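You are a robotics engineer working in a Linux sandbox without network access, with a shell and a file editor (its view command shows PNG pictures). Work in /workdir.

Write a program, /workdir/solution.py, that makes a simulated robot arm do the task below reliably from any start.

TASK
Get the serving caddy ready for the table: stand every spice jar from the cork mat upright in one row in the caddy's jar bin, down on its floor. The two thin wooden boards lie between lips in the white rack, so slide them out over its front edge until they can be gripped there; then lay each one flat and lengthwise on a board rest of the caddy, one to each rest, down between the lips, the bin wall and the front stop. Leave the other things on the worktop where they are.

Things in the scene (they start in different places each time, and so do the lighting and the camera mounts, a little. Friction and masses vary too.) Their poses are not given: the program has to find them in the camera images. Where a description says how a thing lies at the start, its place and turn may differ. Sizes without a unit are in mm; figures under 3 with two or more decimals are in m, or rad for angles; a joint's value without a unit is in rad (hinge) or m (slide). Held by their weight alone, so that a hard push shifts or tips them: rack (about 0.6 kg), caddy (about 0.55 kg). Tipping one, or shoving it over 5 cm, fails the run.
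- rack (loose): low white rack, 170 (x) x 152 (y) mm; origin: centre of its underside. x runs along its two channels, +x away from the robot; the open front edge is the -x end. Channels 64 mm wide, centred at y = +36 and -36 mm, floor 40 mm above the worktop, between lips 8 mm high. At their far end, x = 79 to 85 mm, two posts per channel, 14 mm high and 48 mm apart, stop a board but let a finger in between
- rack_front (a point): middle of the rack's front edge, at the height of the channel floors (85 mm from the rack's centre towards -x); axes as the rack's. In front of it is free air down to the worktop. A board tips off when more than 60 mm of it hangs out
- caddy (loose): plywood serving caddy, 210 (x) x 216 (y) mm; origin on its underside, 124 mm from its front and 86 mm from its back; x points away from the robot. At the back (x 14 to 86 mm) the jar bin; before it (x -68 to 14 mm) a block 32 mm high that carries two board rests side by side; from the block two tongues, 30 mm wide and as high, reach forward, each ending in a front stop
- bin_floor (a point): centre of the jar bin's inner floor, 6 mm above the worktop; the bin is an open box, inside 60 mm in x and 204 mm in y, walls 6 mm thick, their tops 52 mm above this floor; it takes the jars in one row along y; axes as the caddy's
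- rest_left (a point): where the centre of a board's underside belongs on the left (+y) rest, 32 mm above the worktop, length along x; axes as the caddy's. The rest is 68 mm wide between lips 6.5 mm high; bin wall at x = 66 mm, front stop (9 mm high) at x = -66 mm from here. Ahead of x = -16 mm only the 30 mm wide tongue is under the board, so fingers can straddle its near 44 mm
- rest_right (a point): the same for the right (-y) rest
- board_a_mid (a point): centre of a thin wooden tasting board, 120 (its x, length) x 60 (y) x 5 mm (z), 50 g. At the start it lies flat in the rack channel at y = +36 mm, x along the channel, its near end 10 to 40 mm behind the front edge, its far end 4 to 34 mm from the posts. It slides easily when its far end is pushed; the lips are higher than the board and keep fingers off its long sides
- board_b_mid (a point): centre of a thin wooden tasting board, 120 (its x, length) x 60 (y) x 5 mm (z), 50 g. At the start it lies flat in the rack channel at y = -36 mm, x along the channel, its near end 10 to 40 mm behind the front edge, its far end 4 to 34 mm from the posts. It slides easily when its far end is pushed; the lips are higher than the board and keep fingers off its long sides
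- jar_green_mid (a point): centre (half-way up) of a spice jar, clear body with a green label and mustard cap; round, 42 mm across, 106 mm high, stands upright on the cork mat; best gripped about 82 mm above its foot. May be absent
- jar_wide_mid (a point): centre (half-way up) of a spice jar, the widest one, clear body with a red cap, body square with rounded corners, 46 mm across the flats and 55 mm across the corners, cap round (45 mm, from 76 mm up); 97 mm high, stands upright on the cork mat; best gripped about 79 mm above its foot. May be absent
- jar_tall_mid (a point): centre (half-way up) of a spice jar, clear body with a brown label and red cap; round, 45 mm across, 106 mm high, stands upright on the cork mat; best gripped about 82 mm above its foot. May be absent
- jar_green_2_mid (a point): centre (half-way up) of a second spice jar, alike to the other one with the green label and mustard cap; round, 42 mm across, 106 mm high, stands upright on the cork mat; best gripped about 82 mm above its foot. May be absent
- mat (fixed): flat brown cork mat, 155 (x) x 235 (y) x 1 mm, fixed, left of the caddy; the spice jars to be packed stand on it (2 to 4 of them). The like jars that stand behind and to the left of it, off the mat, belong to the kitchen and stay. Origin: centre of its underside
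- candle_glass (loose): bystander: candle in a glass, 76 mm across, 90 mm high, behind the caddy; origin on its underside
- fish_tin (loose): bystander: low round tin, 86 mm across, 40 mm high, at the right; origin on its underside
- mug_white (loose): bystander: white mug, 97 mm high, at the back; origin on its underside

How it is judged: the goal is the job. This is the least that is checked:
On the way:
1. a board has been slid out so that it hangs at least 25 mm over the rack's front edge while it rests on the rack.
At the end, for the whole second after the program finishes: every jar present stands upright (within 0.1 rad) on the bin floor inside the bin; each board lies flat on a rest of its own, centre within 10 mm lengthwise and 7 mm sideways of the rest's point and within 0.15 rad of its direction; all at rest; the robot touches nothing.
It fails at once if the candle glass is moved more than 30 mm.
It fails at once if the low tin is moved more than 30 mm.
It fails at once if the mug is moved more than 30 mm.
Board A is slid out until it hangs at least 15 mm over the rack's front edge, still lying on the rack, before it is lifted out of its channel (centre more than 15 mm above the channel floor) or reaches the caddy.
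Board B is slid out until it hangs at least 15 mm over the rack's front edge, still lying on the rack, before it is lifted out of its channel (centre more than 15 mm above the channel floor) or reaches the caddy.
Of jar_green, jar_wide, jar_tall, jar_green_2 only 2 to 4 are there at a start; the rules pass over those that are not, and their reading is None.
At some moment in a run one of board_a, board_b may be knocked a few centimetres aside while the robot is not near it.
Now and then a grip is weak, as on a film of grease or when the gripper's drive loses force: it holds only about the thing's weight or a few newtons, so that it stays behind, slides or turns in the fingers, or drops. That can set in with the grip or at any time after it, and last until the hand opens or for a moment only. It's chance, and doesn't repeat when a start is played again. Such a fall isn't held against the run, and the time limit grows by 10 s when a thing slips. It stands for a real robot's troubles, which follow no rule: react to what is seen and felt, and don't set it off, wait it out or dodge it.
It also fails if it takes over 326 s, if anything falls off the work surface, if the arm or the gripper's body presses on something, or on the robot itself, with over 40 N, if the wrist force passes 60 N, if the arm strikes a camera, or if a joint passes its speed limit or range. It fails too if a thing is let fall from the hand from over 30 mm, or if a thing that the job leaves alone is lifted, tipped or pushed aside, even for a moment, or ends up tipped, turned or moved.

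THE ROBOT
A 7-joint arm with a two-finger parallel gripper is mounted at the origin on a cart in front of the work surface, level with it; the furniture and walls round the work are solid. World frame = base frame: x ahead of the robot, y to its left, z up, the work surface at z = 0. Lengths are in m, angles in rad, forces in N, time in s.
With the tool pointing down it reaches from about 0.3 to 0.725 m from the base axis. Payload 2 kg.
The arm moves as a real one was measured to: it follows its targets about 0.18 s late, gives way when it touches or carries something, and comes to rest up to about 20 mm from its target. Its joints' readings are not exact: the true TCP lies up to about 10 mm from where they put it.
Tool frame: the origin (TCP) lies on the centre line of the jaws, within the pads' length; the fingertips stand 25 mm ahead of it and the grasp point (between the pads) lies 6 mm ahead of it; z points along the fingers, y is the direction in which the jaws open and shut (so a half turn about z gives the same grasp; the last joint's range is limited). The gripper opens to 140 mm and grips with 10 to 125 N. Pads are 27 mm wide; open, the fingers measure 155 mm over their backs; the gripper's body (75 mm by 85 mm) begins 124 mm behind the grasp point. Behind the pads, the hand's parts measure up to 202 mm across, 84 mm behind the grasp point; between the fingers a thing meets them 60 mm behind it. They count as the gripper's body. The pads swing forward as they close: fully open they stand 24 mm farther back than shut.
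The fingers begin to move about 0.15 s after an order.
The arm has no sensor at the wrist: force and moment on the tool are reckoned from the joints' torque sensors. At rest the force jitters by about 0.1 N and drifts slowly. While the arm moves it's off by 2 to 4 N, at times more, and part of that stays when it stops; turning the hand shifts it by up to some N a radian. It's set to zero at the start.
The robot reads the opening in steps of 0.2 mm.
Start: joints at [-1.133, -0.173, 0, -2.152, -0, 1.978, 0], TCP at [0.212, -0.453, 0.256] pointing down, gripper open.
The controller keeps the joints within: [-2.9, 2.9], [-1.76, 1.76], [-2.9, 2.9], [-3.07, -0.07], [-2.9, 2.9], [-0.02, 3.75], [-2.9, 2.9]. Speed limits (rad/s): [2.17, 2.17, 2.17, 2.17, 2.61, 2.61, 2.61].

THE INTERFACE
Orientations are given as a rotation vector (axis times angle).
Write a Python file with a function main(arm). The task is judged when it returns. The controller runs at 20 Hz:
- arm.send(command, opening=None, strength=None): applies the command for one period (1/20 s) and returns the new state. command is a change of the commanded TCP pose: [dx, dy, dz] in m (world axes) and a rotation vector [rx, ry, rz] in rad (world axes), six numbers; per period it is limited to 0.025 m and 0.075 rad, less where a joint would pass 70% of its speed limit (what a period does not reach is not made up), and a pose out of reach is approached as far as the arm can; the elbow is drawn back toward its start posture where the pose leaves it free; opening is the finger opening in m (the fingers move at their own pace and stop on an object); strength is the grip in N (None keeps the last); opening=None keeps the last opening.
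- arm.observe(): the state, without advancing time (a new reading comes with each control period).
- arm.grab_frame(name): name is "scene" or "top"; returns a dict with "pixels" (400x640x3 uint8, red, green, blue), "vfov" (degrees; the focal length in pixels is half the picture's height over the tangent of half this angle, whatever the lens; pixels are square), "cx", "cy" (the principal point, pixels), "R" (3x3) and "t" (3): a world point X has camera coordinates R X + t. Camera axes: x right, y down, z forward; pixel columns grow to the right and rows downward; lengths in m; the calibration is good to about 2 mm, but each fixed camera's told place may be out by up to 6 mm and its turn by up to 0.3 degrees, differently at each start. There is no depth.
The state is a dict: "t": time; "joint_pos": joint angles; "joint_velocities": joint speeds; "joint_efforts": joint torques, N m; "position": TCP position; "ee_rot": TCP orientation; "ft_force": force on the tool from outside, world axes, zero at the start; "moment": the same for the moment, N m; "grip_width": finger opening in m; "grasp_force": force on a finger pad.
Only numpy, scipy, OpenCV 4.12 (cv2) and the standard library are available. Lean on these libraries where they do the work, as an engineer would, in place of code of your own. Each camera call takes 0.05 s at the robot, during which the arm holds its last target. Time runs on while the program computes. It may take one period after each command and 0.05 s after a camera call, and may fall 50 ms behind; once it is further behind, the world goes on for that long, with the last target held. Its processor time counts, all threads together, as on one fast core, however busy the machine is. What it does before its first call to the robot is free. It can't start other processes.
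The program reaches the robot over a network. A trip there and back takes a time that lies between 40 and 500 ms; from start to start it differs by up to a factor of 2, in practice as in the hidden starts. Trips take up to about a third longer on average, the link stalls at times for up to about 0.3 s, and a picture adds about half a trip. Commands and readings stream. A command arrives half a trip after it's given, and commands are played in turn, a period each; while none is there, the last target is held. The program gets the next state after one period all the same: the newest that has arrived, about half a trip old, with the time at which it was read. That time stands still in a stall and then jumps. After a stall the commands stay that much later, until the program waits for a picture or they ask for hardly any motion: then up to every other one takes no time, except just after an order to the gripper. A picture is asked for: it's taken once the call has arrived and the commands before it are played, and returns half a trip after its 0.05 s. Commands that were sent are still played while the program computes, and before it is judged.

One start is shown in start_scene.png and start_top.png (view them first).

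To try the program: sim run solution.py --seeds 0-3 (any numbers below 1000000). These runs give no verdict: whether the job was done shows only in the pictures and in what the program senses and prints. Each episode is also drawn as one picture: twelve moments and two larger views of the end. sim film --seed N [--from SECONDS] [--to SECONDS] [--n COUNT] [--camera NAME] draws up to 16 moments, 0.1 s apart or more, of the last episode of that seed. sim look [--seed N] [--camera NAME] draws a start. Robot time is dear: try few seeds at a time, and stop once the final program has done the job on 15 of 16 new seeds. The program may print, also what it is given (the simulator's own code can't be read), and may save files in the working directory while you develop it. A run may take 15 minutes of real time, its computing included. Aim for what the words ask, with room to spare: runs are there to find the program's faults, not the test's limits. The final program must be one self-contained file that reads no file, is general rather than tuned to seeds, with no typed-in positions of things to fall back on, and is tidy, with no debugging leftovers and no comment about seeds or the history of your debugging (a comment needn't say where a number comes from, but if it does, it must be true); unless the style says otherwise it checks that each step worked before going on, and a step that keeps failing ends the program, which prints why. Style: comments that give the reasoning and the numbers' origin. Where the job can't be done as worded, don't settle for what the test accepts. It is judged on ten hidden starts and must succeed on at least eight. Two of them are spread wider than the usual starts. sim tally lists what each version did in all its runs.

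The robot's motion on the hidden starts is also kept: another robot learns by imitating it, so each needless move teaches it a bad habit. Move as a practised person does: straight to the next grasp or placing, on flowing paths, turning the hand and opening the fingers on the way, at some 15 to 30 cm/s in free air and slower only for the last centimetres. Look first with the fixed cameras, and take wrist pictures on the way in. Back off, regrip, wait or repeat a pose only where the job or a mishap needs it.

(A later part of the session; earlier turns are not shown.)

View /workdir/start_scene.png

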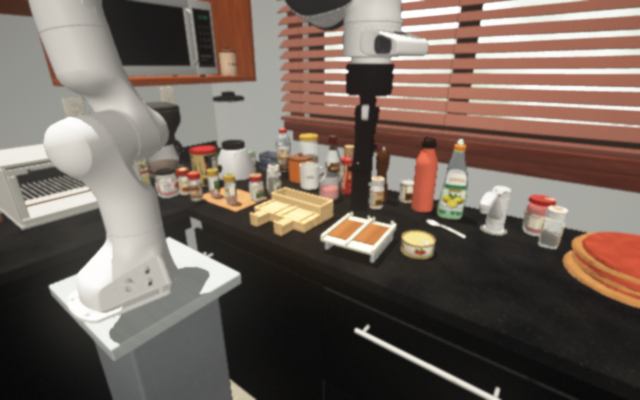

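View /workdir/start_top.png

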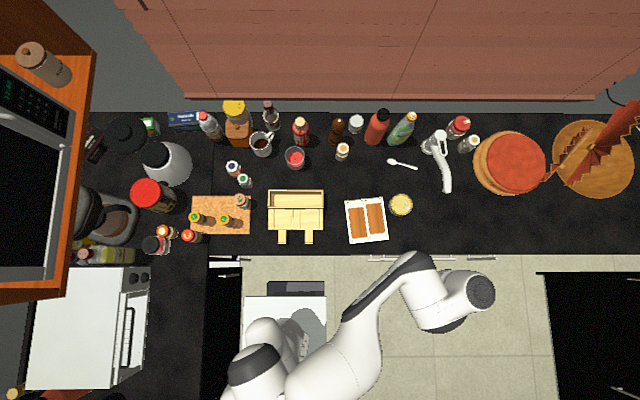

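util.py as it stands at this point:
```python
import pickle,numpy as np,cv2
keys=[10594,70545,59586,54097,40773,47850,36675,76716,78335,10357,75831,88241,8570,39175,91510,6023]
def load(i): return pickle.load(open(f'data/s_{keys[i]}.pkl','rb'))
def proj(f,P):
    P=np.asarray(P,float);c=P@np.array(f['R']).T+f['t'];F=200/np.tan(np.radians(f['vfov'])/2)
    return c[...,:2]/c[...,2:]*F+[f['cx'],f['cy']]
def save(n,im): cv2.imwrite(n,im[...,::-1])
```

```bash
cd /workdir; cat > e1.py <<'E'
import numpy as np, pickle
from scipy.spatial.transform import Rotation as Ro
def hand(yaw,tilt): return Ro.from_euler('z',yaw)*Ro.from_euler('y',-tilt)*Ro.from_euler('x',np.pi)
def main(arm):
    s=arm.observe(); log=[]; pics=[]
    P=np.array(s['position']); R=Ro.from_rotvec(s['ee_rot'])
    def go(p,r,T,op=None,hold=1.2):
        nonlocal P,R
        p0=P.copy(); R0=R; rv=(r*R0.inv()).as_rotvec(); n=int(T*20)
        for i in range(1,n+1+int(hold*20)):
            u=min(i/n,1); u=u**3*(10-15*u+6*u*u)
            pn=p0+(np.array(p)-p0)*u; Rn=Ro.from_rotvec(rv*u)*R0
            s=arm.send(np.r_[pn-P,(Rn*R.inv()).as_rotvec()],opening=op); P=pn;R=Rn
            log.append((P.copy(),R.as_rotvec(),s))
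        pics.append((s,{n:arm.grab_frame(n) for n in('top','scene')}))
    go([.52,-.24,.14],hand(0,.45),2.5,0.0)
    go([.52,-.24,.07],hand(0,.45),1)
    go([.52,-.24,.14],hand(0,.0),1.5,0.07)
    go([.50,.06,.14],hand(0,.45),2,0.07)
    go([.50,.06,.18],hand(-np.pi/2,.3),2.5,0.07)
    go([.48,.33,.18],hand(-np.pi/2,.0),2,0.07)
    pickle.dump((log,pics),open('data/e1.pkl','wb'))
E
sim run e1.py --seeds 0; python3 -c "
from util import *
from scipy.spatial.transform import Rotation as Ro
log,pics=pickle.load(open('data/e1.pkl','rb'))
np.set_printoptions(precision=1,suppress=True,linewidth=200)
for P,r,s in log[::4]: print('%.2f'%s['t'],P*1e3,(s['position']-P)*1e3,(Ro.from_rotvec(s['ee_rot'])*Ro.from_rotvec(r).inv()).as_rotvec()*1e3,s['ft_force'],'%.1f'%(s['grip_width']*1e3),s['grasp_force'])
for s,_ in pics: print(np.round(s['joint_pos'],2).tolist())
rows=[]
for s,f in pics:
  r=[]
  for n in f:
    u,v=proj(f[n],s['position']).astype(int); im=f[n]['pixels'][v-60:v+40,u-50:u+50]
    im=(255*(im/255.)**.6).astype('uint8');im=cv2.resize(im,None,fx=5,fy=5,interpolation=cv2.INTER_NEAREST)
    tip=s['position']+Ro.from_rotvec(s['ee_rot']).apply([0,0,.025]);q=(proj(f[n],tip)-[u-50,v-60]+.5)*5
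    cv2.circle(im,tuple(q.astype(int)),3,(0,255,255),-1);r.append(im)
  rows.append(np.hstack(r))
save('pics/a.png',np.vstack([np.hstack(rows[i:i+2]) for i in (0,2,4)]))
"
```

View /workdir/pics/a.png

```text
seed 0: ran (22.45 s)
  peaks (forces smoothed over 0.04 s; joint_speed as a share of its limit): {'wrist_N': 1.07, 'joint_speed': 0.54}
seed 0 drawn, picture: /workdir/pics/film_17_0.png
1 run
0.00 [ 211.7 -452.2  253.6] [-0. -0.  0.] [ 0.   0.  -0.1] [0. 0. 0.] 140.0 0.0
0.20 [ 214.3 -450.4  252.7] [-2.7 -1.8  1. ] [ 2.2  3.4 -9.6] [-0.1 -0.1 -0.1] 140.0 0.0
0.40 [ 225.2 -442.9  248.7] [-13.3  -9.1   4.8] [ 11.5  17.9 -48.2] [-0.1 -0.7  0.1] 92.8 0.0
0.60 [ 246.9 -427.9  240.6] [-30.8 -20.4  10. ] [  31.5   49.1 -111.4] [-0.9 -0.5 -0.8] 42.6 0.0
0.80 [ 279.5 -405.5  228.7] [-46.  -35.1  13.6] [  46.4   79.8 -170.2] [-1.3 -0.  -0.2] 0.2 0.0
1.00 [ 320.4 -377.4  213.6] [-56.6 -45.3  17.4] [  59.3   97.9 -218.5] [-2.3 -0.1 -0.7] 0.0 0.0
1.20 [ 365.8 -346.1  196.8] [-62.8 -50.   20.7] [  66.3  107.4 -248.2] [-2.   0.2 -1. ] 0.0 0.0
1.40 [ 411.3 -314.8  180.1] [-63.7 -49.1  21.1] [  68.2  108.1 -254.4] [-3.5  1.1 -1.2] 0.0 0.0
1.60 [ 452.2 -286.6  165. ] [-60.6 -42.2  20.8] [  63.5   98.5 -236.6] [-3.8  0.6 -2.4] 0.0 0.0
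1.80 [ 484.7 -264.3  153. ] [-52.7 -31.7  19.8] [  54.3   80.  -197. ] [-4.7 -1.6 -1.9] 0.0 0.0
2.00 [ 506.5 -249.3  145. ] [-39.4 -20.1  14.2] [  44.1   60.  -141.7] [-5.9 -0.8 -3.2] 0.0 0.0
2.20 [ 517.4 -241.8  141. ] [-26.7  -7.5   5. ] [ 31.1  42.6 -82.2] [-6.4 -0.6 -2.6] 0.0 0.0
2.40 [ 520. -240.  140.] [-14.8   2.1  -1.1] [ 19.9  27.7 -31.3] [-6.2 -1.5 -3.5] 0.0 0.0
2.60 [ 520. -240.  140.] [-8.   5.6 -3.2] [13.8 20.  -6.2] [-5.3 -2.1 -2.8] 0.0 0.0
2.80 [ 520. -240.  140.] [-7.1  4.9 -3.2] [11.9 18.7 -1.5] [-5.8 -2.4 -2.8] 0.0 0.0
3.00 [ 520. -240.  140.] [-7.2  4.5 -3.1] [11.6 18.2 -1.2] [-5.5 -2.4 -2.7] 0.0 0.0
3.20 [ 520. -240.  140.] [-7.1  4.7 -3.1] [12.1 18.  -1. ] [-5.3 -2.6 -2.9] 0.0 0.0
3.40 [ 520. -240.  140.] [-7.   4.8 -3. ] [12.4 17.7 -0.9] [-5.4 -2.5 -2.7] 0.0 0.0
3.60 [ 520. -240.  140.] [-6.9  4.8 -2.9] [12.6 17.3 -0.9] [-5.8 -2.3 -2.7] 0.0 0.0
4.21 [ 520.  -240.   138.1] [-6.8  4.9 -1.1] [13.  17.  -0.9] [-5.9 -2.2 -2.8] 0.0 0.0
4.41 [ 520.  -240.   123.5] [-6.8  4.8 13.4] [12.7 16.7 -0.9] [-6.1 -2.2 -3. ] 0.0 0.0
4.61 [ 520.  -240.    98.5] [-5.4  4.8 33.2] [14.1 11.1 -1. ] [-7.  -1.9 -1.6] 0.0 0.0
4.81 [ 520.  -240.    77.2] [-4.5  5.5 35.6] [17.6  6.  -0.9] [-6.1 -2.  -1.8] 0.0 0.0
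5.01 [ 520.  -240.    70.1] [-8.2  5.3 16. ] [19.  10.3 -1.2] [-6.5 -2.1 -3.2] 0.0 0.0
5.21 [ 520. -240.   70.] [-9.6  4.4 -1.2] [18.7 16.4  0.3] [-7.1 -2.8 -2.2] 0.0 0.0
5.41 [ 520. -240.   70.] [-7.3  4.4 -3.8] [18.  16.1  1.6] [-6.  -2.  -2.4] 0.0 0.0
5.61 [ 520. -240.   70.] [-5.9  4.5 -2.8] [17.  14.   2.6] [-6.2 -2.3 -2.7] 0.0 0.0
5.81 [ 520. -240.   70.] [-5.6  4.9 -2.7] [16.6 13.7  3.4] [-6.2 -2.2 -3. ] 0.0 0.0
6.01 [ 520. -240.   70.] [-5.3  5.2 -2.6] [15.9 13.4  4.2] [-5.9 -2.3 -3. ] 0.0 0.0
6.21 [ 520. -240.   70.] [-5.   5.6 -2.5] [15.6 13.1  5. ] [-5.7 -2.2 -3.3] 0.0 0.0
6.82 [ 520.  -240.    70.6] [-4.9  5.5 -3.1] [15.8  9.   4.6] [-5.9 -2.  -3.3] 0.0 0.0
7.02 [ 520.  -240.    76.1] [-4.9  5.6 -8.5] [ 15.8 -26.3   4.4] [-6.  -2.  -3.3] 22.3 0.0
7.22 [ 520.  -240.    88.3] [ -3.4   4.2 -19.4] [  5.8 -91.2   9.3] [-6.3 -0.7 -3.4] 69.4 0.0
7.42 [ 520. -240.  105.] [ -0.4   0.8 -30.7] [  -5.2 -143.3   11.6] [-6.8 -3.1 -3.5] 70.0 0.0
7.62 [ 520.  -240.   121.7] [  0.4   2.4 -33.6] [   2.1 -160.2   13.6] [-5.6 -2.  -2.9] 70.0 0.0
7.82 [ 520.  -240.   133.9] [  0.2   4.8 -25.1] [   8.1 -138.3   11.9] [-6.  -3.8 -1.6] 70.0 0.0
8.02 [ 520.  -240.   139.4] [-1.3  6.4 -9.6] [  9.9 -90.4   9.2] [-6.2 -1.9 -0.2] 70.0 0.0
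8.22 [ 520. -240.  140.] [-0.3  5.7 -0.7] [ 10.1 -44.    7.1] [-7.  -2.2 -0.1] 70.0 0.0
8.42 [ 520. -240.  140.] [ 1.3  4.1 -1.2] [ 10.7 -26.5   5.8] [-7.7 -2.5  0.1] 70.0 0.0
8.62 [ 520. -240.  140.] [ 1.5  3.7 -2.9] [ 11.1 -22.8   5.5] [-6.8 -2.4 -0.5] 70.0 0.0
8.82 [ 520. -240.  140.] [ 1.4  3.6 -2.8] [ 10.9 -22.3   5.5] [-7.  -2.1 -0.5] 70.0 0.0
9.02 [ 520. -240.  140.] [ 1.4  3.5 -2.7] [ 10.7 -22.2   5.3] [-7.  -2.2 -0.3] 70.0 0.0
9.22 [ 520. -240.  140.] [ 1.4  3.4 -2.7] [ 10.4 -22.2   5.3] [-7.1 -2.4 -0.2] 70.0 0.0
9.82 [ 520. -240.  140.] [ 1.4  3.3 -2.7] [ 10.  -21.9   5.3] [-7.  -2.6 -0.3] 70.0 0.0
10.03 [ 519.7 -235.2  140. ] [ 1.7 -1.5 -2.7] [ 10.  -14.7   5.3] [-7.1 -2.6 -0.3] 70.0 0.0
10.22 [ 518.4 -216.3  140. ] [  3.  -20.2  -2.7] [ 9.9 13.5  4.7] [-7.1 -3.  -0.3] 70.0 0.0
10.43 [ 516.  -180.7  140. ] [  6.  -48.4  -4.1] [12.3 68.9  5.2] [-6.3 -3.  -0.3] 70.0 0.0
10.62 [ 512.8 -131.6  140. ] [ 11.3 -73.   -6.9] [  3.6 115.7  10.1] [-6.3 -3.8 -0.3] 70.0 0.0
10.82 [509.1 -76.  140. ] [ 15.6 -84.6  -7.2] [ -0.1 139.8  14.2] [-6.7 -3.4 -0.5] 70.0 0.0
11.03 [505.5 -22.6 140. ] [ 16.9 -81.5  -6.5] [ -0.3 141.4  16.9] [-6.4 -3.2 -1.3] 70.0 0.0
11.22 [502.6  20.5 140. ] [ 13.9 -65.6  -6.5] [ -1.9 124.8  19.2] [-6.5 -2.4 -1.8] 70.0 0.0
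11.43 [500.8  47.8 140. ] [  8.4 -42.7  -6.8] [-3.1 94.4 19.2] [-6.  -2.3 -3.1] 70.0 0.0
11.62 [500.1  58.9 140. ] [  3.  -18.8  -7.1] [ 3.2 59.7 13.9] [-7.  -1.7 -2.4] 70.0 0.0
11.82 [500.  60. 140.] [-0.1 -3.3 -7.1] [ 7.1 35.   8.2] [-5.7 -1.7 -3. ] 70.0 0.012667915143538266
12.03 [500.  60. 140.] [-0.8 -1.  -6.9] [ 5.7 27.8  4.5] [-5.2 -2.9 -3.2] 70.0 0.08646526490338147
12.22 [500.  60. 140.] [-0.7 -0.8 -6.8] [ 4.  26.8  3.6] [-5.2 -2.6 -3.1] 70.0 0.1196798449382186
12.43 [500.  60. 140.] [-0.6 -0.5 -6.7] [ 2.3 26.2  3.4] [-5.8 -2.4 -2.8] 70.0 0.17949597677215934
12.62 [500.  60. 140.] [-0.5 -0.3 -6.5] [ 1.5 25.8  3.5] [-5.4 -2.2 -2.9] 70.0 0.0870739622041583
12.82 [500.  60. 140.] [-0.7 -0.5 -6.5] [ 1.  25.9  3.4] [-5.  -2.  -2.8] 70.0 0.07398529211059213
13.43 [500.  60. 140.] [-0.8 -0.3 -6.2] [ 0.8 25.3  3.2] [-5.6 -2.4 -2.7] 70.0 0.018971072713611647
13.63 [500.   60.  140.3] [-0.8 -0.4 -6.5] [-0.2 24.3 16.5] [-5.6 -2.6 -2.7] 70.0 0.015023723244667053
13.83 [500.   60.  141.7] [-0.8 -0.3 -7.9] [-3.  19.8 66. ] [-5.7 -2.6 -2.7] 70.0 0.033584767661523074
14.03 [500.   60.  144.6] [ -0.8   0.7 -10.6] [ -1.8   9.5 144.7] [-6.1 -1.7 -2.5] 70.0 0.17864980967715383
14.23 [500.   60.  148.8] [ -0.9   3.8 -13.6] [ -0.4 -10.9 232.2] [-7.  -2.  -2.2] 70.0 0.06607243849430233
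14.43 [500.   60.  154.1] [ -2.5   5.3 -16.5] [ -1.9 -17.2 305.3] [-4.9 -2.2 -3.1] 70.0 0.0
14.63 [500.  60. 160.] [ -3.6   5.5 -17.1] [ -5.  -18.2 350.6] [-4.1 -0.7 -3.3] 70.0 0.0
14.83 [500.   60.  165.9] [ -5.8   3.3 -14.6] [-13.8 -19.4 360.4] [-2.7 -0.7 -2.2] 70.0 0.0
15.03 [500.   60.  171.2] [-8.2  0.9 -9.6] [-24.7 -22.6 336.1] [-2.  -0.5 -2. ] 70.0 0.0
15.23 [500.   60.  175.4] [-8.5  0.4 -6.7] [-23.6 -21.3 282.3] [ 0.2  0.3 -2.4] 70.0 0.0
15.43 [500.   60.  178.3] [-6.8  0.2 -5.4] [-14.8 -16.  205.6] [ 0.8 -1.  -3. ] 70.0 0.0
15.63 [500.   60.  179.7] [-4.6  0.2 -4.4] [ -3.2  -9.3 121.1] [ 2.7 -0.5 -2.7] 70.0 0.0
15.83 [500.  60. 180.] [-3.2  0.5 -3.8] [ 7.4 -2.5 50. ] [ 0.7 -1.3 -2.4] 70.0 0.0
16.03 [500.  60. 180.] [-2.5  1.6 -4. ] [12.7  1.1 15.5] [ 2.  -0.6 -2.2] 70.0 0.0
16.23 [500.  60. 180.] [-2.5  2.3 -4.3] [13.9  1.9  8.1] [ 1.6 -0.6 -1.9] 70.0 0.0
16.43 [500.  60. 180.] [-2.7  2.4 -4.1] [13.9  1.7  7.1] [ 1.2 -0.9 -1.8] 70.0 0.0
16.63 [500.  60. 180.] [-2.7  2.4 -4. ] [14.   1.5  6.9] [ 1.4 -0.7 -2.1] 70.0 0.0
16.83 [500.  60. 180.] [-2.8  2.4 -4.1] [14.2  1.7  6.8] [ 1.5 -0.6 -2.3] 70.0 0.0
17.03 [500.  60. 180.] [-2.8  2.5 -4.1] [14.3  1.7  7. ] [ 1.7 -0.9 -2.1] 70.0 0.0
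17.64 [499.9  61.  180. ] [-2.9  1.7 -4.2] [13.5  2.   7. ] [ 1.4 -1.9 -2.7] 70.0 0.0
17.84 [499.2  70.9 180. ] [-2.1 -8.3 -4.2] [2.8 1.9 6.6] [ 1.1 -1.3 -2.5] 70.0 0.0
18.04 [497.4  95.5 180. ] [  0.1 -29.1  -4. ] [-23.2  -0.2   8.3] [ 3.3 -1.7 -1.3] 70.0 0.0
18.24 [494.5 134.3 180. ] [  3.5 -53.4  -3.3] [-61.9  -7.   14.1] [ 0.6 -2.6 -2.1] 70.0 0.0
18.44 [490.9 182.4 180. ] [  5. -69.  -3.] [-83.  -10.8  15.7] [ 2.2 -2.  -1.1] 70.0 0.0
18.64 [487.2 232.4 180. ] [  4.6 -75.   -2.3] [-90.4 -11.8  15.1] [ 1.8 -1.3 -1.3] 70.0 0.0
18.84 [484.  276.6 180. ] [  2.6 -71.8  -1.5] [-89.3  -8.7  14.3] [ 2.2 -1.6 -1.5] 70.0 0.0
19.04 [481.6 308.7 180. ] [ -0.6 -60.1  -0.9] [-80.1  -1.8  13.4] [ 2.9 -2.  -1.2] 70.0 0.0
19.24 [480.3 325.7 180. ] [ -4.  -40.4  -0.8] [-62.6   4.8  13.9] [ 1.1 -0.4 -0.7] 70.0 0.0
19.44 [480. 330. 180.] [ -6.  -19.8  -1.3] [-41.9   7.3  15.1] [ 2.3 -0.7 -1.2] 70.0 0.0
19.64 [480. 330. 180.] [ -6.1 -10.2  -2. ] [-31.5   9.3  14.8] [2.4 0.4 0. ] 70.0 0.0
19.84 [480. 330. 180.] [-5.  -9.6 -2.2] [-29.9   9.8  11.1] [ 1.9 -0.5 -0.2] 70.0 0.0
20.04 [480. 330. 180.] [-4.7 -9.8 -2.2] [-30.    9.8   8.4] [ 1.9 -0.2  0.1] 70.0 0.0
20.24 [480. 330. 180.] [-4.7 -9.5 -2.4] [-30.2  10.    6.9] [ 1.9 -0.3 -0.2] 70.0 0.0
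20.44 [480. 330. 180.] [-4.7 -9.4 -2.5] [-30.4  10.1   5.3] [ 2.3 -0.8 -0.3] 70.0 0.0
20.64 [480. 330. 180.] [-4.7 -9.3 -2.6] [-30.7  10.2   3.7] [ 2.7 -0.9 -0.6] 70.0 0.0
[-0.52, -0.07, 0.05, -2.51, 0.59, 2.77, -0.98]
[-0.47, 0.11, 0.05, -2.49, 0.89, 2.91, -1.26]
[-0.41, 0.14, -0.02, -2.09, 0.03, 2.25, -0.46]
[-0.13, -0.27, 0.29, -2.78, 0.05, 2.94, 0.12]
[-0.15, -0.04, 0.42, -2.22, -0.3, 2.08, 2.0]
[0.38, 0.13, 0.23, -1.99, -0.06, 2.09, 2.21]
```

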